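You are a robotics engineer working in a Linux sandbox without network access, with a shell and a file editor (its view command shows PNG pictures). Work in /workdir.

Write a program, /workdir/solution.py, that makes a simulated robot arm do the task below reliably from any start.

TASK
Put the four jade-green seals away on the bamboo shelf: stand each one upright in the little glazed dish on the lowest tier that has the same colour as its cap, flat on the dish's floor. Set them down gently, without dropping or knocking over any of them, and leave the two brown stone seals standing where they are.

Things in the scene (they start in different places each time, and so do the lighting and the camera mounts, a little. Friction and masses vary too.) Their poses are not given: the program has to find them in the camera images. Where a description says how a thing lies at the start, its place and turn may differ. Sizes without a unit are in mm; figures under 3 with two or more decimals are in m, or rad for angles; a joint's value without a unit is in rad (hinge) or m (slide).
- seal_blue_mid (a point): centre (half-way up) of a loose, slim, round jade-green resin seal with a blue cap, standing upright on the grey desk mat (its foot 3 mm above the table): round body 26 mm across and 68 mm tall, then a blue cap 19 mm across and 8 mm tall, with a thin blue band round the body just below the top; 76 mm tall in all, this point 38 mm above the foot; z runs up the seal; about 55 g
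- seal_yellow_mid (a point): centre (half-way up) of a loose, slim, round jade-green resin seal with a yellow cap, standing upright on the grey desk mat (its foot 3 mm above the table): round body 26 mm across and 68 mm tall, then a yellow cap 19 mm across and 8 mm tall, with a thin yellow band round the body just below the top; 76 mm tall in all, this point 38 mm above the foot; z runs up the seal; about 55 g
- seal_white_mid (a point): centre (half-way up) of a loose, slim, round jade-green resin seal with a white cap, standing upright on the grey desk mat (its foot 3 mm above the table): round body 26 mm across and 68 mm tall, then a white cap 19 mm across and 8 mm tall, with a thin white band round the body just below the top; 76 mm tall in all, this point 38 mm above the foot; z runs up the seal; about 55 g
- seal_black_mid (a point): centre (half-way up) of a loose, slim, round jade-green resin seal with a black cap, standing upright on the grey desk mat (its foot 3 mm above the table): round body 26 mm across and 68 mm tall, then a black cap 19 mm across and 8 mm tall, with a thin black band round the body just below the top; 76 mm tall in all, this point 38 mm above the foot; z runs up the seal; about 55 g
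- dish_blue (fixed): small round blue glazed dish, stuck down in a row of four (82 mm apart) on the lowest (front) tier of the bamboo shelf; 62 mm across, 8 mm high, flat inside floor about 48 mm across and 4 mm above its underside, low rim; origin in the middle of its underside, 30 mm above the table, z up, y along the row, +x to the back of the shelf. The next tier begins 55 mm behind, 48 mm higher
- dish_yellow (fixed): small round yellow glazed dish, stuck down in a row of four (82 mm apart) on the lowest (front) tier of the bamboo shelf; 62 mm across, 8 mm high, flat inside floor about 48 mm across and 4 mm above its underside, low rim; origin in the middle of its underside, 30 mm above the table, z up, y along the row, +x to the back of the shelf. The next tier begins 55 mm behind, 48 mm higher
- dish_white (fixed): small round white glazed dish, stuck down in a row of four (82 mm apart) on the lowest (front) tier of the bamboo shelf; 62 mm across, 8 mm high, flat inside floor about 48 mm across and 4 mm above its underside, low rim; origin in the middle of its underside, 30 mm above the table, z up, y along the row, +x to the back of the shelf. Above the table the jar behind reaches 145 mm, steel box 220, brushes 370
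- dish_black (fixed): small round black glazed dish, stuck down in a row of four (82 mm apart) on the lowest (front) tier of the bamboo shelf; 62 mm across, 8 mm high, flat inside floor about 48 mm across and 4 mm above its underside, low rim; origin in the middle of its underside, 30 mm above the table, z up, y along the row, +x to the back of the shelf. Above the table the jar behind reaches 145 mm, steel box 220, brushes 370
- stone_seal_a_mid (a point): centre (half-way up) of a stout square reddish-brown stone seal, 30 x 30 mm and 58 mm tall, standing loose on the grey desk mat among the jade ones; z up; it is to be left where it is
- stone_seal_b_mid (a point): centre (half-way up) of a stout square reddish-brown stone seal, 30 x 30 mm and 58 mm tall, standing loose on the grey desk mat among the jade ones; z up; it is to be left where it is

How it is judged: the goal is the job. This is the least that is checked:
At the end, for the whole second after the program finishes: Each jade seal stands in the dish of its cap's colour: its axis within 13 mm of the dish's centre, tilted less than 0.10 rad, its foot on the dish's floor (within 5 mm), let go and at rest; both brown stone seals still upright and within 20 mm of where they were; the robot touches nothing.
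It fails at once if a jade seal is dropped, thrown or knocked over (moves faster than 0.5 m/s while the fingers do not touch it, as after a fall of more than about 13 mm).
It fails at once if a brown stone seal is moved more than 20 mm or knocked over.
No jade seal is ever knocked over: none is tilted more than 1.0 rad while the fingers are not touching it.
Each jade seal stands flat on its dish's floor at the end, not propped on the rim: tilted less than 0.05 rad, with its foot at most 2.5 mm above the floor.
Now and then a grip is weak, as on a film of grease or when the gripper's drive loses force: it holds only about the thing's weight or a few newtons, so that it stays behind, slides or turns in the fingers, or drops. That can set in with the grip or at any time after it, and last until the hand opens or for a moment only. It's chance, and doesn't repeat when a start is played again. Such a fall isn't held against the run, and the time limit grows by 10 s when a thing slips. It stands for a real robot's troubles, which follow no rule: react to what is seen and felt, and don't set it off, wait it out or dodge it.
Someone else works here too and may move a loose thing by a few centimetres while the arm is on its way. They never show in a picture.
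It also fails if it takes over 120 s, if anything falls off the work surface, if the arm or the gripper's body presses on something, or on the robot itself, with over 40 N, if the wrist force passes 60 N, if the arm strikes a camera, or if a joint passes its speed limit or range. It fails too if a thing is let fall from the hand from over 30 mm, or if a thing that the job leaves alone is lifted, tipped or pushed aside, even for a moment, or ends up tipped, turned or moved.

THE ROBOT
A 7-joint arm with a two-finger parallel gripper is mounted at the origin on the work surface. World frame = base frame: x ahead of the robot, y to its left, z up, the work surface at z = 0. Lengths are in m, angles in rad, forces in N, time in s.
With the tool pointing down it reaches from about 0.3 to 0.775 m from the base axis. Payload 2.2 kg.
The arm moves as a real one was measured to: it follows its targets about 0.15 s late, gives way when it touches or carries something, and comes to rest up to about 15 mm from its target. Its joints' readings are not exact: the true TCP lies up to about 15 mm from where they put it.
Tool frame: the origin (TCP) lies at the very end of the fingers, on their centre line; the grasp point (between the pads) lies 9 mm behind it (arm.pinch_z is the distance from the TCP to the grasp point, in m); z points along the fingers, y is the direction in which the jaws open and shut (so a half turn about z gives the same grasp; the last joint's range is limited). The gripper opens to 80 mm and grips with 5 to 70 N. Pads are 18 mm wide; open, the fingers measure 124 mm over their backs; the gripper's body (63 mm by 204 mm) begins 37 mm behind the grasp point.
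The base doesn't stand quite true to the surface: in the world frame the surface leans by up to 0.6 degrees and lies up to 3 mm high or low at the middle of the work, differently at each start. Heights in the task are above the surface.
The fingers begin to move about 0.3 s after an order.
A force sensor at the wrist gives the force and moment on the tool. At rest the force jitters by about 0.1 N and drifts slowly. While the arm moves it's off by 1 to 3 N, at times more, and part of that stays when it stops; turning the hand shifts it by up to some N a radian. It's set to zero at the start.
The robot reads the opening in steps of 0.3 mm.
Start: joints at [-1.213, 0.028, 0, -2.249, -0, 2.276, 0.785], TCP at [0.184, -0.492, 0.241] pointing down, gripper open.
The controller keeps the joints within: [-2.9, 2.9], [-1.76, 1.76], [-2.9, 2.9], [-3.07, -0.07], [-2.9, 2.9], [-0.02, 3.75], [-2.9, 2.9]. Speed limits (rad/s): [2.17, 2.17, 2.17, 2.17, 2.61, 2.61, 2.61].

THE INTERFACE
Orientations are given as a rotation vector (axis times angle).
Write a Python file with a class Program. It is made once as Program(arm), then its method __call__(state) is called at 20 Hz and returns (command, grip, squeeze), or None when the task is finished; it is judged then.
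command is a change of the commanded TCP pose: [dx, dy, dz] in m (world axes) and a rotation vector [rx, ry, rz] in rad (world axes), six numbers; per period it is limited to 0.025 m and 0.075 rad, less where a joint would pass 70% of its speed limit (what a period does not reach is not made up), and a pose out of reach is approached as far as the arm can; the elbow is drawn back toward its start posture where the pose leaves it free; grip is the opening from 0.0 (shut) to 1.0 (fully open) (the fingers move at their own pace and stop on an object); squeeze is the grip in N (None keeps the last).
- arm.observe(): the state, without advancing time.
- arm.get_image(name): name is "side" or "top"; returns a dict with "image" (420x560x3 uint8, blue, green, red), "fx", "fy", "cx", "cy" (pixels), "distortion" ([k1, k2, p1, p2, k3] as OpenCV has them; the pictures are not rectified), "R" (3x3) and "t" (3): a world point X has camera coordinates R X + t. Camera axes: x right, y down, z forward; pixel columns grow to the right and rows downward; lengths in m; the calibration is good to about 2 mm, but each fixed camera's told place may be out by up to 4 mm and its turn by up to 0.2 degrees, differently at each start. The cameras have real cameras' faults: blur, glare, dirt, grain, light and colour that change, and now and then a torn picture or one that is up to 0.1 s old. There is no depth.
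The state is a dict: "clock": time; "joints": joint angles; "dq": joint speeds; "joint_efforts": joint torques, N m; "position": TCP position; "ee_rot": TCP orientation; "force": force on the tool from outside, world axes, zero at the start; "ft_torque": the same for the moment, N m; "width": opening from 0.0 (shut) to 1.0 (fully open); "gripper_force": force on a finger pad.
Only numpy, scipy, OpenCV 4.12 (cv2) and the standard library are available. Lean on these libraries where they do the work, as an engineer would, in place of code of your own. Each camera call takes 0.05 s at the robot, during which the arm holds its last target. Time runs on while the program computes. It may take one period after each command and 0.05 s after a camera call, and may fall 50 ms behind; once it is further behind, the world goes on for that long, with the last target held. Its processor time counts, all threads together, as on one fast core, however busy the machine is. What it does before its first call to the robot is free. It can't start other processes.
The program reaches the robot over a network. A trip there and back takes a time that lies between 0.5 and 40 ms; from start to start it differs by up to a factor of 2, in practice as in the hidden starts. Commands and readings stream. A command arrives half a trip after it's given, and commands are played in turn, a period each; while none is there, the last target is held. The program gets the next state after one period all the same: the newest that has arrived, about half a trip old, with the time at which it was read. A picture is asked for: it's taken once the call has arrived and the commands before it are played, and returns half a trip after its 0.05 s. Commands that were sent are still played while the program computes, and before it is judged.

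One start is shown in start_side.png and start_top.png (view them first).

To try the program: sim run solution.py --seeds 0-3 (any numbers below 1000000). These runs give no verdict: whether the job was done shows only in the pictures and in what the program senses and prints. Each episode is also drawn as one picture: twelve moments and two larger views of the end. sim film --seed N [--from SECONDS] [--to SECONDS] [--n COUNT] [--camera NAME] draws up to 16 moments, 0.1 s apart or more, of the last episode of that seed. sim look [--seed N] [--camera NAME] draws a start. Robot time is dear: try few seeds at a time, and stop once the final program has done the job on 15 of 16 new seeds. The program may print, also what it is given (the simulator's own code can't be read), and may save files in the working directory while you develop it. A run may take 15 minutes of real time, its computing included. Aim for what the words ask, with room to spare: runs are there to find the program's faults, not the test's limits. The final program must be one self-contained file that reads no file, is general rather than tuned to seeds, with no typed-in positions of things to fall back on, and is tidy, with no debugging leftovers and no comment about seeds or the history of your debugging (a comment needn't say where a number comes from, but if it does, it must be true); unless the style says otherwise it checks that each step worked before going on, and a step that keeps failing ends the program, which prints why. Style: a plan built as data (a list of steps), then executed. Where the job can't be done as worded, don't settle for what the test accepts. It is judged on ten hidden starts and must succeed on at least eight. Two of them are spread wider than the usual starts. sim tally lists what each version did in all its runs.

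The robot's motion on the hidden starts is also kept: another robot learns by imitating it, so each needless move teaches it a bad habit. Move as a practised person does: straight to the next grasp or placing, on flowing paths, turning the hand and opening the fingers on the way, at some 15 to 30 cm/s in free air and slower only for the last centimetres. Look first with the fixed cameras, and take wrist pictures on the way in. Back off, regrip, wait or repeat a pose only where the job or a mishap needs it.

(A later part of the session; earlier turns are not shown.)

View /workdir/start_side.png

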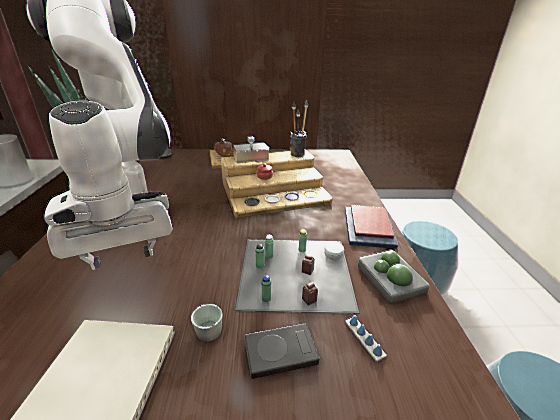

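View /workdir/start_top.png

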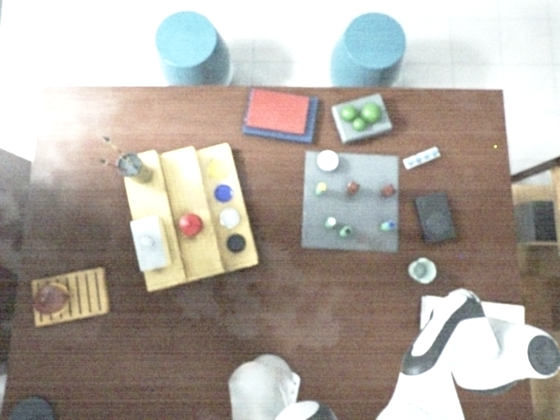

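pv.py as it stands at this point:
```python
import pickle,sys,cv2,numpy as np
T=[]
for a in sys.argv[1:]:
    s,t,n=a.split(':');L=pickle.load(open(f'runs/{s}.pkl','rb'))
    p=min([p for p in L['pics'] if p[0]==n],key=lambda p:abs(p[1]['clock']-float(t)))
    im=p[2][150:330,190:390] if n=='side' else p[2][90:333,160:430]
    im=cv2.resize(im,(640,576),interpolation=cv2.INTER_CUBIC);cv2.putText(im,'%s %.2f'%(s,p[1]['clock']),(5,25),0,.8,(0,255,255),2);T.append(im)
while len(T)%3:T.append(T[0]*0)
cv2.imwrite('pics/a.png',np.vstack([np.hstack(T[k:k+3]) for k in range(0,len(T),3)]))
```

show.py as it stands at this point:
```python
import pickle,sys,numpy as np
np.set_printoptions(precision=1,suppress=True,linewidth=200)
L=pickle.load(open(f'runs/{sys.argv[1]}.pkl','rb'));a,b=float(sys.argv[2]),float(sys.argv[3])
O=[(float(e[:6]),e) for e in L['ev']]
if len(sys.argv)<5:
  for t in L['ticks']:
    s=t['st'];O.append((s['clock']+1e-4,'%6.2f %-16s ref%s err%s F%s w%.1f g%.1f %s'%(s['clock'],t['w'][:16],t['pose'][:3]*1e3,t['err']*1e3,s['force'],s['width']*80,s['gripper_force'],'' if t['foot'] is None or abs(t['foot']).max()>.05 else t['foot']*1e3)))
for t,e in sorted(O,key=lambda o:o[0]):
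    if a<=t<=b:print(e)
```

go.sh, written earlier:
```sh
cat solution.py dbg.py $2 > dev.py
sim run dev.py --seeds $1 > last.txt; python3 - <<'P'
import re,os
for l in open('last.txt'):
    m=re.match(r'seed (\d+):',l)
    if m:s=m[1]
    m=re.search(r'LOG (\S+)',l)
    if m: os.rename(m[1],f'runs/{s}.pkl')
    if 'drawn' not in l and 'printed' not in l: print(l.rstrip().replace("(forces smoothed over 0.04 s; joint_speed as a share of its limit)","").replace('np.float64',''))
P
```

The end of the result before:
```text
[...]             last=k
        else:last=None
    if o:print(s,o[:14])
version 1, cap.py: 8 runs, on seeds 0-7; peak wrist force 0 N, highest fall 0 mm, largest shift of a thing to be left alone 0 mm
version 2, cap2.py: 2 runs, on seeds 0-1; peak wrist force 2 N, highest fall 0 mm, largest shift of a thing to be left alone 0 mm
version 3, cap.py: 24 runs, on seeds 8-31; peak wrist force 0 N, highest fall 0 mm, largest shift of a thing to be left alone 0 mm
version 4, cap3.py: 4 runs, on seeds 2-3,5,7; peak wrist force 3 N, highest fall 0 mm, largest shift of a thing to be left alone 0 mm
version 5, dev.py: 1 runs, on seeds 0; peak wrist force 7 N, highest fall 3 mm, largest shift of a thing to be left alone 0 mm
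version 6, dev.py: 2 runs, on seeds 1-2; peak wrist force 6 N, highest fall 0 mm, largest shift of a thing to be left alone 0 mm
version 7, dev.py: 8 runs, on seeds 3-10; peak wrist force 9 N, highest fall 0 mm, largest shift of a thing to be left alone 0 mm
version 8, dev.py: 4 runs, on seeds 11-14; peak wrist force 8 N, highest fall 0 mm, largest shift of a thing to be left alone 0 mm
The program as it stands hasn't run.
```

```bash
cd /workdir && python3 pv.py 11:99:top 12:99:top 13:99:top 14:99:top 11:99:side 14:99:side; python3 show.py 11 0 50 e; sed -n 300,335p solution.py
```

View /workdir/pics/a.png

```text
  0.17 top see_dish blue -1.12  0.62 f0.94 c0.52 12ms drift -0.00 -0.00
  0.17 top see_dish black  0.12 -0.12 f0.98 c0.49 12ms drift -0.00 -0.00
  0.17 top see_dish white -1.62  0.12 f0.73 c0.09 12ms drift -0.00 -0.00
  0.17 top see_dish yellow -0.38 -0.38 f0.96 c0.12 7ms drift -0.00 -0.00
  0.17 top see_seal blue  0.62 -0.12 f0.98 c0.21 12ms drift -0.00 -0.00
  0.17 top see_seal yellow  0.12 -0.12 f0.97 c0.30 12ms drift -0.00 -0.00
  0.17 top see_seal white  0.62 -0.12 f0.91 c0.35 16ms drift -0.00 -0.00
  0.17 top see_seal black  1.12  0.62 f0.68 c0.19 8ms drift -0.00 -0.00
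  0.47 side see_dish blue  1.12 -0.62 f0.76 c0.26 8ms drift -0.00 -0.00
  0.47 side see_dish black  0.62  0.88 f0.68 c0.51 REJ 8ms drift -0.00 -0.00
  0.47 side see_dish white  1.38 -1.12 f0.44 c0.12 REJ 8ms drift -0.00 -0.00
  0.47 side see_dish yellow  0.38  0.88 f0.75 c0.16 12ms drift -0.00 -0.00
  0.47 side see_seal blue -0.12  0.12 f0.91 c0.27 20ms drift -0.00 -0.00
  0.47 side see_seal yellow  0.12  0.12 f0.93 c0.32 15ms drift -0.00 -0.00
  0.47 side see_seal white  0.12 -0.12 f0.92 c0.25 20ms drift -0.00 -0.00
  0.47 side see_seal black -0.12  0.12 f0.85 c0.25 20ms drift -0.00 -0.00
  0.47 side see_pads  -1.38 -0.12 f0.64 c0.57 152ms drift -0.00 -0.00
  2.23 top see_wrist   0.62  0.62 f0.88 c0.19 REJ 11ms drift -0.17 -0.08
  2.29 side see_pads  -0.62 -0.88 f0.70 c0.99 16ms drift 0.06 0.07
  2.29 side see_seal blue  0.12  0.12 f0.89 c0.25 16ms drift 0.06 0.07
  2.29 side see_seal white -0.12  0.12 f0.92 c0.24 16ms drift 0.06 0.07
  3.41 top see_wrist   0.88  0.12 f0.88 c0.39 11ms drift 0.02 0.01
  6.72 top see_wrist   0.12  0.38 f0.81 c0.42 8ms drift -0.12 -0.02
  6.78 side see_held  -0.12 -1.38 f0.87 c0.40 16ms drift 0.02 -0.04
  7.65 top see_wrist  -0.12  0.12 f0.84 c0.46 5ms drift -0.03 -0.14
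  7.65 top follow_stones  -1.62 -0.88 f0.89 c0.07 8ms
  7.65 top follow_stones  -1.62 -0.88 f0.89 c0.07 8ms
  7.65 top follow_stones  -0.12 -0.88 f0.93 c0.03 4ms
  7.65 top follow_stones  -0.12 -0.88 f0.93 c0.03 8ms
  7.71 side see_seal yellow -0.12  0.12 f0.93 c0.30 8ms drift -0.01 -0.03
  7.71 side see_seal white -0.12  0.12 f0.93 c0.25 12ms drift -0.01 -0.03
  7.71 side see_seal black  0.12 -0.38 f0.84 c0.23 8ms drift -0.01 -0.03
 10.82 top see_wrist  -0.12 -0.12 f0.87 c0.37 6ms drift 0.15 0.11
 10.88 side see_pads   0.12  0.12 f0.67 c1.11 22ms drift 0.05 -0.04
 10.88 side see_seal white -0.12  0.12 f0.92 c0.24 12ms drift 0.05 -0.04
 10.88 side see_seal black  0.12 -0.38 f0.87 c0.24 8ms drift 0.05 -0.04
 11.99 top see_wrist   0.12  0.12 f0.84 c0.44 4ms drift 0.02 -0.01
 15.26 side see_held  -0.38 -0.62 f0.84 c0.36 11ms drift 0.02 -0.02
 16.12 top see_wrist   0.12 -0.12 f0.83 c0.33 4ms drift -0.02 0.01
 16.12 top follow_stones  -1.62 -0.62 f0.89 c0.12 4ms
 16.12 top follow_stones  -0.62 -0.12 f0.96 c0.13 4ms
 16.18 side see_seal yellow -0.12  0.12 f0.94 c0.29 8ms drift -0.01 -0.00
 16.18 side see_seal black  0.12 -0.12 f0.88 c0.23 5ms drift -0.01 -0.00
 19.34 side see_pads  -0.38 -0.38 f0.60 c1.21 7ms drift -0.06 0.08
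 19.34 side see_seal black  0.38 -0.88 f0.84 c0.19 8ms drift -0.06 0.08
 20.45 top see_wrist   0.38 -0.12 f0.86 c0.34 7ms drift 0.00 0.00
 23.36 side see_held   0.12 -0.38 f0.88 c0.43 16ms drift -0.12 -0.02
 24.43 top see_wrist  -0.38  0.12 f0.84 c0.37 4ms drift -0.03 0.00
 24.43 top follow_stones  -0.62 -0.12 f0.92 c0.14 8ms
 24.43 top follow_stones   0.12 -0.38 f0.95 c0.12 4ms
 24.43 top follow_stones   0.12 -0.38 f0.95 c0.12 8ms
 24.48 side see_seal yellow -0.12  0.12 f0.93 c0.29 8ms drift -0.00 -0.00
 26.45 side see_pads  -0.12 -1.12 f0.64 c0.68 8ms drift 0.03 0.41
 26.45 side see_seal yellow -0.12  0.12 f0.93 c0.29 10ms drift 0.03 0.41
 27.57 top see_wrist   0.12  0.12 f0.92 c0.37 7ms drift 0.00 0.01
 29.62 side see_held  -0.12  0.12 f0.95 c0.37 16ms drift 0.07 -0.07
 30.58 top see_wrist  -0.62 -0.12 f0.83 c0.37 12ms drift 0.02 0.00
 30.58 top follow_stones   0.62 -0.38 f0.90 c0.10 12ms
 30.58 top follow_stones   0.62 -0.38 f0.90 c0.10 40ms
 30.58 top follow_stones   0.38 -0.38 f0.96 c0.08 16ms
 30.58 top follow_stones   0.38 -0.38 f0.96 c0.08 19ms
 32.08 side see_seal blue -0.12  1.62 f0.66 c0.20 16ms drift 0.05 -0.03
 32.08 side see_seal yellow  0.12  0.38 f0.76 c0.26 16ms drift 0.05 -0.03
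 32.08 side see_seal white -0.38  0.38 f0.50 c0.19 16ms drift 0.05 -0.03
 32.08 side see_seal black -0.12  1.12 f0.88 c0.34 16ms drift 0.05 -0.03
        The larger `strict`, the more this must hold on all sides.
        """
        values = cv2.GaussianBlur(self.values @ cue, None, radius / 2 / self.STEP)
        steps = np.round(around(sides) * ring / self.STEP).astype(int)
        surroundings = np.array([np.roll(values, step, (1, 0)) for step in steps])
        return values - surroundings.mean(0) - strict * surroundings.std(0)

    @classmethod
    def at(cls, values, places):
        cells = np.round((places - cls.CORNER) / cls.STEP).astype(int)
        cells = np.clip(cells, 0, np.array(cls.SIZE) - 1)
        return values[cells[..., 1], cells[..., 0]]

    @classmethod
    def peaks(cls, score, count):
        """The places of the highest peaks of a score, 35 mm apart or more."""
        score, cells = cv2.GaussianBlur(score.astype(np.float32), None, 1), []
        for _ in range(count):
            cells.append(cv2.minMaxLoc(score)[3])
            cv2.circle(score, cells[-1], round(0.035 / cls.STEP), -1, cv2.FILLED)
        return cls.CORNER + cls.STEP * np.array(cells)


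def find_dish_row(top):
    """The row's middle, its direction as an angle (the shelf rises to the left), its colours."""
    view = PlanView(top, DISH_RIM)
    values = cv2.GaussianBlur(view.values, None, 2)
    angles = np.radians(np.arange(-90, 90, 1.0))
    along, across, best = heading(angles), heading(angles + np.pi / 2), (-np.inf,)
    for blue, slot in product(view.peaks(view.spots(-YELLOW, 0.03, 0.042), 3), range(4)):
        places = blue + (np.arange(4) - slot)[:, None, None] * DISH_PITCH * along
        inside = np.mean([view.at(values, places + 0.018 * step) for step in around(6)], axis=0)
        shelf = np.median([view.at(values, places + 0.033 * (a * along + b * across))
                           for a, b in product((-1, 1), repeat=2)], axis=0)
        _, yellow, light = np.moveaxis(inside - np.median(shelf, axis=0), -1, 0)
        evenness = -np.abs(shelf - np.median(shelf, axis=0))[..., 1:].sum((0, 2))
```

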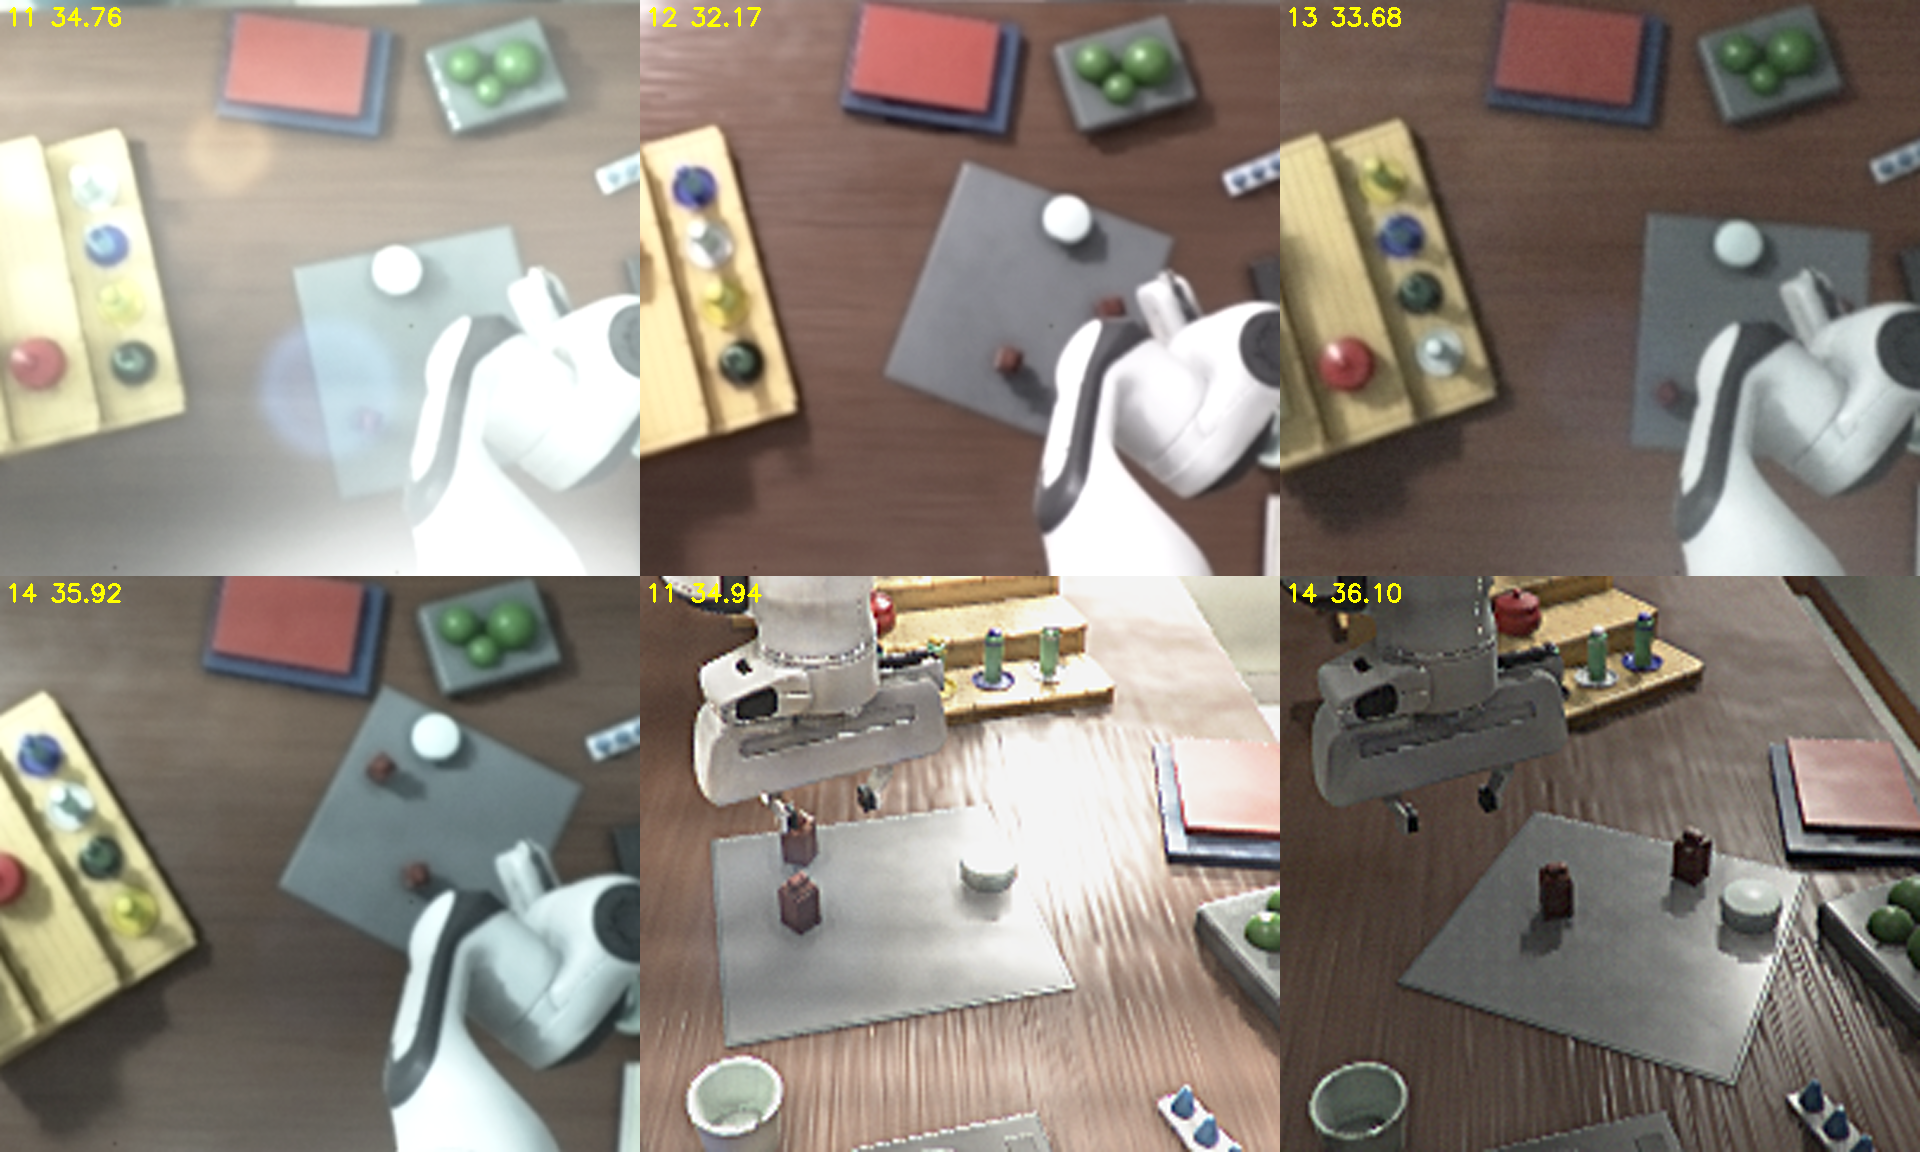

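```bash
cd /workdir && cat > inj.py <<'E'

_Q=Program
class Program(_Q):
    def __init__(self,arm):
        _Q.__init__(self,arm);self.n=Counter()
    def wait(self,t):
        yield from self.until(lambda:False,t)
    def reach(self,c):
        self.n['r']+=1;f=FAULTS.get('r%d'%self.n['r'])
        if f:
            print('%.1f INJECT belief shift'%self.state['clock'],c,f);self.scene.x[Scene.SEALS[c]]+=f
        yield from _Q.reach(self,c)
    def carry(self,c):
        self.n['c']+=1;f=FAULTS.get('c%d'%self.n['c'])
        if not f: return (yield from _Q.carry(self,c))
        print('%.1f INJECT'%self.state['clock'],c,f)
        if f[0]=='stay':
            self.opening=.029;yield from self.wait(.6)
        t0=self.state['clock']
        for y in _Q.carry(self,c):
            t=self.state['clock']-t0
            if f[0]=='stay': self.opening=.029 if t<f[1] else 0.
            else: self.opening=.03 if f[1]<t<f[1]+.2 else 0.
            yield y
E
(echo "FAULTS={'r1':(.025,-.02),'c2':('stay',.35),'c4':('stay',.08),'r5':(-.01,.04)}"; cat inj.py) > x.py; sh go.sh 15 x.py
```

```text
seed 15: ran (39.48 s, 0.3 s of it while the program computed)
  peaks : {'wrist_N': 6.83, 'joint_speed': 0.45}
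    0.5 INJECT belief shift blue (0.025, -0.02)
    11.5 INJECT white ('stay', 0.35)
    13.1 s, carry: the white seal slipped out of the hand
    23.1 INJECT black ('stay', 0.08)
    24.4 s, carry: the black seal slipped out of the hand
    25.7 INJECT belief shift black (-0.01, 0.04)
    All four seals stand in their dishes.
    LOG runs/r0.31584.pkl off mm {'white': (1.3), 'blue': (2.0), 'black': (2.4), 'yellow': (1.8)}
1 run
```

```bash
cd /workdir && python3 show.py 15 0 4 e | tail -12; python3 show.py 15 11.4 16.5; python3 show.py 15 23.4 28 | awk 'NR%2==0 || /side|top/'
```

```text
  0.48 side see_seal white  0.12 -0.12 f0.95 c0.33 20ms drift 0.00 -0.00
  0.48 side see_seal black  0.12 -0.12 f0.87 c0.35 12ms drift 0.00 -0.00
  0.48 side see_pads  -0.38 -0.12 f0.61 c0.42 199ms drift 0.00 -0.00
  3.00 top see_wrist   1.38  0.62 f0.85 c0.62 8ms drift -0.22 -0.18
  3.06 side see_pads  -0.38 -0.12 f0.68 c0.75 15ms drift 0.05 -0.01
  3.06 side see_seal blue None REJ 12ms drift 0.05 -0.01
  3.24 side see_seal blue None REJ 12ms drift -0.00 0.05
  3.24 side find_nearby blue -7.88 -3.38 f0.92 c0.26 28ms
  3.24 side see_seal blue  0.12  0.12 f0.93 c0.26 20ms drift -0.00 0.05
  3.76 side see_pads  -0.38 -0.12 f0.51 c0.53 16ms drift -0.15 -0.14
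  3.76 side see_seal blue -0.12  0.12 f0.93 c0.27 24ms drift -0.15 -0.14
  3.76 side see_seal white -0.12  0.12 f0.95 c0.33 16ms drift -0.15 -0.14
 11.44 grasp/until      ref[485.6 -93.2  54. ] err[-0.4  0.2  0.2  0.8 -1.6  0.8] F[-0.3 -0.2  0.2] w26.7 g0.0 
 11.49 carry/wait       ref[485.6 -93.2  54. ] err[-0.4  0.2  0.2  0.8 -1.6  0.8] F[ 0.  -0.1  0.1] w24.8 g25.0 
 11.54 carry/wait       ref[485.6 -93.2  54. ] err[-0.4  0.2  0.2  0.8 -1.6  0.8] F[-0.   0.   0.1] w24.8 g25.0 
 11.59 carry/wait       ref[485.6 -93.2  54. ] err[-0.4  0.2  0.2  0.8 -1.6  0.8] F[-0.  -0.1  0.1] w24.8 g25.0 
 11.64 carry/wait       ref[485.6 -93.2  54. ] err[-0.4  0.2  0.2  0.8 -1.6  0.8] F[-0.1 -0.1  0.1] w24.8 g25.0 
 11.69 carry/wait       ref[485.6 -93.2  54. ] err[-0.4  0.2  0.2  0.8 -1.6  0.8] F[-0.  -0.1  0.1] w24.8 g25.0 
 11.74 carry/wait       ref[485.6 -93.2  54. ] err[-0.4  0.2  0.2  0.8 -1.6  0.8] F[-0.  -0.   0.1] w24.8 g25.0 
 11.79 carry/wait       ref[485.6 -93.2  54. ] err[-0.4  0.2  0.2  0.8 -1.6  0.8] F[ 0.  -0.1  0.1] w24.8 g25.0 
 11.84 carry/wait       ref[485.6 -93.2  54. ] err[-0.4  0.2  0.2  0.8 -1.6  0.8] F[-0.1 -0.1  0.2] w26.7 g0.1 
 11.89 carry/wait       ref[485.6 -93.2  54. ] err[-0.4  0.2  0.2  0.8 -1.6  0.8] F[-0.1 -0.1  0.2] w28.3 g0.0 
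 11.94 carry/wait       ref[485.6 -93.2  54. ] err[-0.4  0.2  0.2  0.8 -1.6  0.8] F[-0.1 -0.1  0.2] w28.6 g0.0 
 11.99 carry/wait       ref[485.6 -93.2  54. ] err[-0.4  0.2  0.2  0.8 -1.5  0.8] F[-0.2 -0.2  0.3] w28.9 g0.0 
 12.04 carry/wait       ref[485.6 -93.2  54. ] err[-0.4  0.2  0.2  0.8 -1.5  0.8] F[-0.1 -0.1  0.2] w28.9 g0.0 
 12.09 carry/wait       ref[485.6 -93.2  54. ] err[-0.4  0.2  0.2  0.8 -1.5  0.8] F[-0.1 -0.1  0.1] w28.9 g0.0 
 12.14 carry            ref[485.6 -93.2  55.7] err[-0.4  0.2  0.2  0.8 -1.6  0.8] F[-0.1 -0.2  0.3] w28.9 g0.0 
 12.19 carry            ref[485.6 -93.2  60.4] err[-0.4  0.2  0.2  0.9 -1.5  0.8] F[ 0.  -0.2  0.2] w28.9 g0.0 
 12.24 carry            ref[485.6 -93.2  67.6] err[-0.5  0.2  1.4  0.9 -1.3  0.8] F[-0.  -0.2 -0.7] w28.9 g0.0 
 12.29 carry            ref[485.6 -93.2  76.7] err[-1.3  0.4  3.4  1.6  2.6  0.8] F[-0.8  0.1 -2.3] w28.9 g0.0 
 12.34 carry            ref[485.6 -93.2  87.3] err[-2.8  0.6  4.3  2.3  8.   0.8] F[-0.9  0.  -1.5] w28.9 g0.0 
 12.39 carry            ref[485.8 -93.   98.7] err[-3.6  0.6  4.2  2.1  9.3  0.8] F[ 0.2 -0.2 -0.4] w28.9 g0.0 
 12.44 carry            ref[486.4 -91.3 110.4] err[-4.1  0.6  3.3  1.4  8.7  0.9] F[-0.   0.3 -0.7] w28.9 g0.0 
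 12.49 carry            ref[487.7 -88.1 122. ] err[-4.2  0.6  2.   0.4  7.8  0.5] F[-0.2 -0.4 -0.6] w28.9 g0.0 
 12.54 carry            ref[489.6 -83.6 132.8] err[-3.8  0.7  0.7 -0.9  7.  -2.3] F[ 0.1 -1.8  0.4] w28.9 g0.0 
 12.59 carry            ref[492.  -77.8 142.3] err[-3.1  0.5 -0.3 -2.   6.1 -4.6] F[-0.8 -0.9  0.5] w28.9 g0.0 
 12.64 carry            ref[494.9 -70.8 150.1] err[-2.  -0.1 -0.7 -2.5  5.2 -5.5] F[-0.3 -1.   1. ] w28.9 g0.0 
 12.69 carry            ref[498.2 -62.7 155.4] err[-0.4 -1.  -0.7 -2.8  4.3 -6.1] F[-0.9 -0.4  1.3] w28.9 g0.0 
 12.74 carry            ref[502.  -53.6 158. ] err[ 1.1 -1.7 -0.4 -3.2  2.9 -6.6] F[0.3 0.2 1.4] w28.9 g0.0 
 12.79 carry            ref[506.2 -43.6 158.1] err[ 2.  -2.1 -0.2 -3.6  1.  -7. ] F[-0.4  0.4  1. ] w28.9 g0.0 
 12.84 carry            ref[510.6 -32.7 158.1] err[ 2.6 -2.1 -0.4 -3.8 -1.3 -7. ] F[-0.  -0.2  0.2] w28.9 g0.0 
 12.89 carry            ref[515.4 -21.1 158.1] err[ 3.2 -1.6 -0.9 -3.9 -3.4 -6.9] F[-0.3 -0.8 -0.4] w27.3 g0.0 
 12.94 carry            ref[520.5  -8.9 158.1] err[ 3.2 -0.8 -1.  -3.6 -4.2 -6.9] F[ 0.3 -0.7 -1.1] w23.5 g0.0 
 12.99 carry            ref[525.8   3.9 159.6] err[ 2.7  0.1 -1.2 -3.3 -4.1 -6.8] F[-0.2 -1.2  0. ] w19.1 g0.0 
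 13.04 carry            ref[531.3  17.2 163.5] err[ 2.2  0.8 -1.4 -3.3 -4.1 -6.7] F[-0.3 -0.8  0.6] w14.3 g0.0 
 13.09 recover/free_han ref[535.8  28.1 167.5] err[ 1.7  1.2 -0.2 -3.3 -4.1 -6.7] F[-0.5 -1.2 -0.5] w9.2 g0.0 
 13.14 recover/free_han ref[539.2  36.4 170.8] err[ 1.1  1.4  1.5 -3.4 -3.2 -7. ] F[-0.2 -0.2 -1.8] w4.5 g0.0 
 13.19 recover/free_han ref[541.5  42.  172.9] err[-0.5 -0.7  1.4 -3.5 -1.8 -5.4] F[-0.1 -0.1  0.7] w1.6 g0.0 
 13.24 recover/free_han ref[542.7  44.8 173.9] err[-2.4 -4.7 -0.2 -3.4 -1.6 -3.7] F[1.3 0.7 1.5] w0.6 g0.0 
 13.29 recover/free_han ref[542.7  44.8 173.9] err[-3.6 -8.7 -1.8 -2.6 -2.7 -2.6] F[1.4 2.2 1.3] w0.3 g0.0 
 13.34 recover/free_han ref[542.7  44.8 173.9] err[ -4.2 -11.5  -2.8  -1.2  -4.5  -1.5] F[1.  1.8 1.2] w0.3 g0.0 
 13.39 recover/free_han ref[542.7  44.8 173.9] err[ -4.3 -12.9  -3.2   0.3  -6.1  -0.4] F[-0.1  2.7  0.7] w0.3 g0.0 
 13.44 recover/free_han ref[542.7  44.8 173.9] err[ -3.7 -10.9  -2.6   1.6  -7.6   1.6] F[0.3 1.5 0.4] w0.3 g0.0 
 13.49 recover/free_han ref[542.7  44.8 173.9] err[-2.6 -6.  -1.1  2.6 -9.2  3.3] F[-0.2  0.8 -0.8] w0.3 g0.0 
 13.54 recover/free_han ref[542.7  44.8 173.9] err[-1.7 -0.2  0.4  3.  -7.   2.7] F[-0.6 -0.6 -0.9] w0.3 g0.0 
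 13.59 recover/free_han ref[542.7  44.8 173.9] err[-1.1  4.9  1.4  2.8 -3.9  1.6] F[-0.1 -1.4 -1. ] w0.3 g0.0 
 13.64 recover/free_han ref[542.7  44.8 173.9] err[-0.6  8.   1.9  1.4 -1.1  0.8] F[ 0.  -1.3 -0.3] w2.2 g0.0 
 13.69 recover/free_han ref[542.7  44.8 173.9] err[-0.2  8.9  1.9 -0.1  1.1  0.2] F[-0.3 -1.3 -0.3] w5.7 g0.0 
 13.74 recover/free_han ref[542.7  44.8 173.9] err[ 0.2  8.3  1.4 -0.4  2.1 -0.5] F[-0.4 -0.5 -0.5] w10.5 g0.0 
 13.79 recover/free_han ref[542.7  44.8 173.9] err[ 0.2  6.9  0.8 -0.4  3.2 -2.7] F[ 0.2 -0.5  0.3] w15.3 g0.0 
 13.84 recover/free_han ref[542.7  44.8 173.9] err[ 0.2  4.9  0.3 -0.4  4.  -3.3] F[ 0.  -0.2  0.4] w20.0 g0.0 
 13.89 recover/free_han ref[542.7  44.8 173.9] err[ 0.6  2.7  0.2 -0.3  2.6 -3.2] F[ 0.1 -0.  -0.1] w25.1 g0.0 
 13.94 recover/free_han ref[542.7  44.8 173.9] err[ 1.2  0.9  0.3 -0.1 -0.  -3. ] F[-0.1  0.9 -0. ] w30.2 g0.0 
 13.99 recover/free_han ref[542.7  44.8 173.9] err[ 1.5 -0.3  0.2  0.2 -2.2 -2.6] F[-0.2  0.5 -0.2] w35.0 g0.0 
 14.04 recover/free_han ref[542.7  44.8 173.9] err[ 1.6 -0.7 -0.   0.3 -3.3 -2. ] F[-0.1  0.6 -0.1] w40.1 g0.0 
 14.09 recover/free_han ref[542.7  44.8 173.9] err[ 1.4 -0.5 -0.2  0.3 -3.  -1.4] F[-0.1  0.3  0. ] w44.8 g0.0 
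 14.14 recover/free_han ref[542.7  44.8 173.9] err[ 1.2  0.1 -0.3  0.5 -2.7 -0.5] F[ 0.2  0.1 -0.2] w49.9 g0.0 
 14.38 reach/reach      ref[542.1  43.4 173.9] err[ 0.4  1.  -0.2  0.9 -1.   3.1] F[0.1 0.2 0.1] w57.9 g0.0 
 14.38 side find_nearby white -0.12  0.38 f0.96 c0.30 20ms
 14.38 side see_seal white -0.12 -0.12 f0.95 c0.29 16ms drift 0.02 0.01
 14.43 reach/reach      ref[540.5  39.6 173.9] err[ 0.2  0.7 -0.1  0.8 -0.7  3.3] F[-0.  -0.   0.1] w57.9 g0.0 
 14.47 reach/reach      ref[538.   33.6 173.9] err[ 0.   0.5 -0.1  0.9 -0.7  3.8] F[-0.1  1.1  0. ] w57.9 g0.0 
 14.53 reach/reach      ref[534.8  25.8 173.8] err[-0.8 -0.3  0.2  1.6 -1.1  5.4] F[0.7 2.7 0.7] w57.9 g0.0 
 14.57 reach/reach      ref[530.9  16.4 172.6] err[-1.2  0.   0.9  2.  -1.7  4.3] F[0.  1.3 0.1] w57.9 g0.0 
 14.62 reach/reach      ref[526.5   5.9 170.3] err[-1.1  1.3  1.5  0.8 -2.1  3.4] F[ 0.6  1.5 -0.1] w57.9 g0.0 
 14.68 reach/reach      ref[521.8  -5.4 167.1] err[-0.6  2.7  1.5 -1.1 -2.3  2.9] F[0.8 0.8 0.9] w57.9 g0.0 
 14.72 reach/reach      ref[516.9 -17.4 163.1] err[ 0.2  3.7  1.3 -2.8 -2.6  2.7] F[ 0.8 -0.8  1. ] w57.9 g0.0 
 14.78 reach/reach      ref[511.8 -29.5 158.4] err[ 0.9  3.9  0.7 -4.2 -2.3  2.6] F[-0.3 -0.8 -0.1] w57.9 g0.0 
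 14.82 reach/reach      ref[506.8 -41.4 153.3] err[ 1.4  3.4 -0.1 -5.  -1.5  2.5] F[-0.1 -0.   1.4] w57.9 g0.0 
 14.88 reach/reach      ref[502.  -53.  147.9] err[ 1.7  2.6 -0.9 -5.  -0.4  2. ] F[ 0.1 -0.2  1.4] w57.9 g0.0 
 14.93 reach/reach      ref[497.6 -63.7 142.3] err[ 1.9  1.6 -1.6 -3.7  0.9  1. ] F[ 0.7 -0.7  0.2] w57.9 g0.0 
 14.97 reach/reach      ref[493.6 -73.4 136.6] err[ 2.   0.8 -2.3 -2.1  2.3  0.2] F[ 0.6 -0.7  0.3] w57.9 g0.0 
 15.03 reach/reach      ref[490.1 -81.6 131.1] err[ 2.1  0.  -2.9 -0.5  3.5 -0.6] F[-0.3  0.1  1.1] w57.9 g0.0 
 15.07 reach/reach      ref[487.4 -88.1 125.9] err[ 1.9 -0.5 -3.2  1.   4.3 -1.5] F[ 0.8 -1.5  0.6] w57.9 g0.0 
 15.12 reach/reach      ref[485.6 -92.5 121.1] err[ 1.6 -1.1 -3.1  1.   4.9 -1.7] F[ 0.8 -0.5  0.6] w57.9 g0.0 
 15.18 reach/reach      ref[484.8 -94.5 116.9] err[ 1.1 -1.6 -2.8 -0.2  5.4 -1.6] F[-0.1 -0.3 -0.1] w57.9 g0.0 
 15.22 reach/reach      ref[484.7 -94.6 113.5] err[ 0.5 -1.8 -2.2 -1.4  5.9 -1.7] F[-0.6 -1.3 -0.2] w57.9 g0.0 
 15.28 reach/reach      ref[484.7 -94.6 110.9] err[-0.  -1.6 -1.6 -1.8  6.4 -1.9] F[-0.3 -1.   0.1] w57.9 g0.0 
 15.32 reach/reach      ref[484.7 -94.6 109.4] err[-0.2 -1.1 -0.9 -1.1  7.1 -2.2] F[-0.1 -1.1 -0.2] w57.9 g0.0 
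 15.44 side see_pads  -0.62 -0.38 f0.46 c0.28 7ms drift 0.02 0.40
 15.44 side see_seal white  0.12  0.12 f0.94 c0.27 12ms drift 0.02 0.40
 15.44 side see_seal black  0.12 -0.62 f0.91 c0.31 16ms drift 0.02 0.40
 15.44 grasp/arrive     ref[484.7 -94.6 107.9] err[-0.3  0.4  0.7  0.2  6.5  0.2] F[ 0.1 -0.3  0. ] w57.9 g0.0 
 15.49 grasp/arrive     ref[484.8 -94.6 105. ] err[-0.5  1.4  0.6  0.6  5.9  1.9] F[-0.2 -0.2 -0.3] w57.9 g0.0 
 15.54 grasp/arrive     ref[484.8 -94.7 100.6] err[-1.1  2.2 -0.3  1.1  7.   3.1] F[ 0.2 -0.4  1.1] w57.9 g0.0 
 15.59 grasp/arrive     ref[484.8 -94.7  95. ] err[-1.1  2.3 -2.   1.1  6.1  3.3] F[ 0.2 -0.   2.2] w57.9 g0.0 
 15.64 grasp/arrive     ref[484.8 -94.8  88.7] err[-0.5  2.2 -2.8  1.   3.6  3.3] F[-0.5  0.4  1.3] w57.9 g0.0 
 15.69 grasp/arrive     ref[484.8 -94.9  82. ] err[ 0.2  2.1 -2.7  1.4  1.8  3.1] F[-0.4 -0.   0.4] w57.9 g0.0 
 15.74 grasp/arrive     ref[484.9 -95.   75.2] err[ 0.7  1.7 -2.   1.9  0.7  2.3] F[0.3 0.  0.1] w57.9 g0.0 
 15.79 grasp/arrive     ref[484.9 -95.   68.8] err[ 1.   1.2 -1.4  2.3  0.1  1.3] F[-0.4  0.7  0.3] w57.9 g0.0 
 15.84 grasp/arrive     ref[484.9 -95.1  63.1] err[ 0.9  0.5 -0.9  2.4  0.1  0.8] F[ 0.2  0.8 -0.2] w57.9 g0.0 
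 15.89 grasp/arrive     ref[484.9 -95.1  58.5] err[ 0.4  0.1 -0.6  2.   0.6  0.3] F[ 0.2  1.  -0.1] w57.9 g0.0 
 15.94 grasp/arrive     ref[484.9 -95.2  55.3] err[-0.1  0.1 -0.4  1.5  1.5 -0.4] F[-0.2 -0.6 -0.1] w57.9 g0.0 
 15.99 grasp/arrive     ref[484.9 -95.2  53.9] err[-0.7  0.4 -0.2  1.   2.7 -0.9] F[-0.8 -1.   0.2] w57.9 g0.0 
 16.04 grasp/arrive     ref[484.9 -95.2  53.9] err[-1.1  0.9  0.   0.9  4.1 -1.2] F[-0.2 -0.3 -0.6] w57.9 g0.0 
 16.09 grasp/until      ref[484.9 -95.2  53.9] err[-1.5  1.5  0.4  1.3  5.5 -0.6] F[-0.1  0.2 -0.5] w57.9 g0.0 
 16.14 grasp/until      ref[484.9 -95.2  53.9] err[-1.6  1.7  0.8  1.4  6.  -0.2] F[-0.2 -0.3 -0.5] w57.9 g0.0 
 16.19 grasp/until      ref[484.9 -95.2  53.9] err[-1.6  1.7  0.8  1.4  6.  -0.2] F[0.3 0.2 0.5] w57.9 g0.0 
 16.24 grasp/until      ref[484.9 -95.2  53.9] err[-1.3  1.7  0.9  1.3  5.2 -0.2] F[0.2 0.4 0.2] w57.9 g0.0 
 16.29 grasp/until      ref[484.9 -95.2  53.9] err[-0.8  1.5  1.1  0.7  2.8 -0.3] F[ 0.1  0.3 -0.2] w57.9 g0.0 
 16.34 grasp/until      ref[484.9 -95.2  53.9] err[-0.2  1.4  1.2  0.1 -0.2 -0.3] F[-0.   0.3 -0.2] w57.9 g0.0 
 16.39 grasp/until      ref[484.9 -95.2  53.9] err[ 0.2  1.3  1.2 -0.4 -2.3 -0.3] F[-0.3  0.2 -0. ] w57.9 g0.0 
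 16.44 grasp/until      ref[484.9 -95.2  53.9] err[ 0.3  1.3  0.9 -0.7 -3.2 -0.2] F[-0.1  0.1 -0. ] w56.3 g0.0 
 23.48 carry/wait       ref[428.1 -17.1  54.3] err[-0.2 -0.2 -0.3 -0.3  0.9  1. ] F[-0.  -0.1  0.1] w28.3 g0.0 
 23.57 carry/wait       ref[428.1 -17.1  54.3] err[-0.2 -0.2 -0.3  0.2  0.9 -1.2] F[ 0.  -0.   0.3] w28.9 g0.0 
 23.68 carry/wait       ref[428.1 -17.1  54.3] err[-0.2 -0.3 -0.2  0.5  0.8 -2.2] F[-0.2 -0.1  0.3] w28.9 g0.0 
 23.77 carry            ref[428.1 -17.1  61.1] err[-0.2 -0.1 -0.2  0.3  0.8 -1.7] F[-0.1 -0.   0.2] w28.9 g0.0 
 23.88 carry            ref[428.1 -17.1  77.6] err[-1.  -0.1  4.2  0.2  3.6 -1.7] F[-0.8 -0.5 -1.9] w28.9 g0.0 
 23.98 carry            ref[428.2 -16.8  98.1] err[-3.5 -1.3  7.3  1.6  5.9 -2.4] F[-0.2  0.9 -1.1] w28.9 g0.0 
 24.07 carry            ref[431.  -11.2 116.7] err[-4.8 -2.3  5.8  1.1  4.1 -1.4] F[-0.1 -0.6 -1. ] w28.9 g0.0 
 24.18 carry            ref[436.8   0.9 127.7] err[-3.3 -1.   3.1  0.6  3.1 -0. ] F[ 1.2 -2.   1.2] w27.3 g0.0 
 24.27 carry            ref[445.2  18.1 130.2] err[ 0.7 -0.3  1.6 -1.5  1.  -0. ] F[-0.9 -1.6  2. ] w19.1 g0.0 
 24.38 recover/free_han ref[454.4  37.  138.1] err[ 3.  -0.3  1.2 -2.  -2.5 -1.2] F[-1.  -0.5 -0.4] w9.2 g0.0 
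 24.48 recover/free_han ref[460.1  48.7 143.5] err[ 0.4 -1.9  1.7 -2.1  0.8 -2. ] F[ 1.2  0.4 -1.2] w1.6 g0.0 
 24.57 recover/free_han ref[461.2  51.1 144.5] err[-3.1 -8.1 -2.2 -2.4  0.1 -2.9] F[1.4 2.3 1.2] w0.3 g0.0 
 24.68 recover/free_han ref[461.2  51.1 144.5] err[ -3.5 -10.7  -3.9  -0.5  -4.   -2.6] F[0.6 2.  1. ] w0.3 g0.0 
 24.77 recover/free_han ref[461.2  51.1 144.5] err[-1.1 -4.4 -1.4  2.4 -8.1  2.8] F[ 0.   0.7 -0.4] w0.3 g0.0 
 24.88 recover/free_han ref[461.2  51.1 144.5] err[ 0.6  4.6  1.7  2.2 -3.   2.9] F[ 0.3 -1.  -0.2] w0.3 g0.0 
 24.98 recover/free_han ref[461.2  51.1 144.5] err[1.  7.9 2.9 1.8 1.5 1.1] F[-0.  -1.1 -0.1] w5.7 g0.0 
 25.07 recover/free_han ref[461.2  51.1 144.5] err[ 1.   6.3  2.7  1.4  2.  -1.7] F[-0.1 -0.2 -0. ] w15.3 g0.0 
 25.18 recover/free_han ref[461.2  51.1 144.5] err[ 1.   4.   2.2  1.4 -0.1 -0.4] F[0.1 0.2 0.2] w25.1 g0.0 
 25.27 recover/free_han ref[461.2  51.1 144.5] err[ 0.8  2.9  1.5  1.7 -3.6  1.6] F[0.2 0.5 0.1] w35.0 g0.0 
 25.38 recover/free_han ref[461.2  51.1 144.5] err[ 0.6  2.8  1.2  1.8 -4.5  2.4] F[0.1 0.1 0.3] w44.8 g0.0 
 25.67 reach/reach      ref[459.7  50.1 144.5] err[-0.3  2.2  1.2  1.8 -4.2  2.5] F[0.  0.  0.1] w57.9 g0.0 
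 25.67 side find_nearby black -0.38  0.12 f0.87 c0.35 28ms
 25.67 side see_seal black  0.12 -0.12 f0.87 c0.35 20ms drift 0.01 -0.01
 25.77 reach/reach      ref[449.5  43.5 144.5] err[-0.9  1.8  1.2  1.8 -4.3  2.5] F[1.2 0.2 0.4] w57.9 g0.0 
 25.87 reach/reach      ref[435.   34.2 141.6] err[-1.9  0.9  2.5  2.1 -7.2  4.1] F[ 0.8  1.6 -0. ] w57.9 g0.0 
 25.97 reach/reach      ref[422.2  25.9 129.7] err[-0.2  3.1  2.6  0.4 -6.5  2.5] F[ 0.7 -0.2  1. ] w57.9 g0.0 
 26.07 reach/reach      ref[417.2  22.7 116.2] err[ 1.5  4.   0.6 -0.2 -3.4  0.2] F[-1.2 -0.9  0.2] w57.9 g0.0 
 26.17 reach/reach      ref[417.2  22.7 109.4] err[ 1.   2.6 -2.7 -0.2  4.8 -0.9] F[-1.2 -0.2  0. ] w57.9 g0.0 
 26.28 side see_pads  -0.38 -0.38 f0.53 c0.94 20ms drift 0.03 0.35
 26.28 side see_seal black None REJ 16ms drift 0.03 0.35
 26.46 side see_seal black None REJ 8ms drift 0.13 -0.08
 26.46 side find_nearby black  2.62  5.88 f0.89 c0.36 16ms
 26.46 side see_seal black -0.12 -0.12 f0.87 c0.35 12ms drift 0.13 -0.08
 26.56 reach/reach      ref[420.3   9.8 109.3] err[-1.6  0.5 -2.5  0.1 13.6  1. ] F[-0.1  0.9  0.4] w57.9 g0.0 
 26.66 reach/reach      ref[424.   -4.9 109.2] err[-0.5 -1.3 -1.4  1.2 11.   4.9] F[-0.9  1.6  0.6] w57.9 g0.0 
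 26.76 reach/reach      ref[426.6 -15.5 109.2] err[0.4 1.4 0.8 2.5 1.2 4.3] F[ 0.1 -0.3 -0.3] w57.9 g0.0 
 26.88 side see_pads   0.12  1.12 f0.29 c0.59 REJ 12ms drift 0.17 0.34
 26.88 side see_seal black  0.12 -0.12 f0.89 c0.35 16ms drift 0.17 0.34
 26.93 grasp/arrive     ref[426.9 -16.8 105.2] err[ 0.1  2.3  2.4  1.3 -7.9  2.1] F[ 0.3 -0.6  0.1] w57.9 g0.0 
 27.02 grasp/arrive     ref[427.  -16.7  95.2] err[  0.9  -0.6   0.9  -0.5 -11.4  -0.6] F[-0.   0.9  1.1] w57.9 g0.0 
 27.12 grasp/arrive     ref[427.  -16.6  82.2] err[ 1.1 -0.4 -0.6 -3.  -9.5  0.7] F[0.  0.3 1.4] w57.9 g0.0 
 27.23 grasp/arrive     ref[427.1 -16.6  69. ] err[ 1.3  0.7 -0.4 -3.3 -4.2  0.3] F[0.2 0.3 1.1] w57.9 g0.0 
 27.32 grasp/arrive     ref[427.1 -16.5  58.7] err[ 1.6  1.6 -0.1 -1.  -1.1  1.4] F[-0.6 -0.1  0.3] w57.9 g0.0 
 27.43 grasp/arrive     ref[427.1 -16.5  54.2] err[ 0.2  1.8 -0.1  1.   1.9  2.6] F[ 0.   0.  -0.3] w57.9 g0.0 
 27.52 grasp/until      ref[427.1 -16.5  54.2] err[-1.4  1.5  0.6  1.9  5.2  2.3] F[ 0.4  0.3 -1. ] w57.9 g0.0 
 27.62 grasp/until      ref[427.1 -16.5  54.2] err[-1.7  1.3  1.3  2.   5.7  1.8] F[0.3 0.1 0.5] w57.9 g0.0 
 27.73 grasp/until      ref[427.1 -16.5  54.2] err[-1.   1.2  1.5  1.8  2.6  1.7] F[-0.1  0.3  0.3] w57.9 g0.0 
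 27.82 grasp/until      ref[427.1 -16.5  54.2] err[-0.1  1.1  1.4  1.3 -2.4  1.7] F[-0.  -0.1  0.2] w57.9 g0.0 
 27.99 top see_wrist  -0.12 -0.12 f0.81 c0.59 12ms drift -0.01 0.02
```

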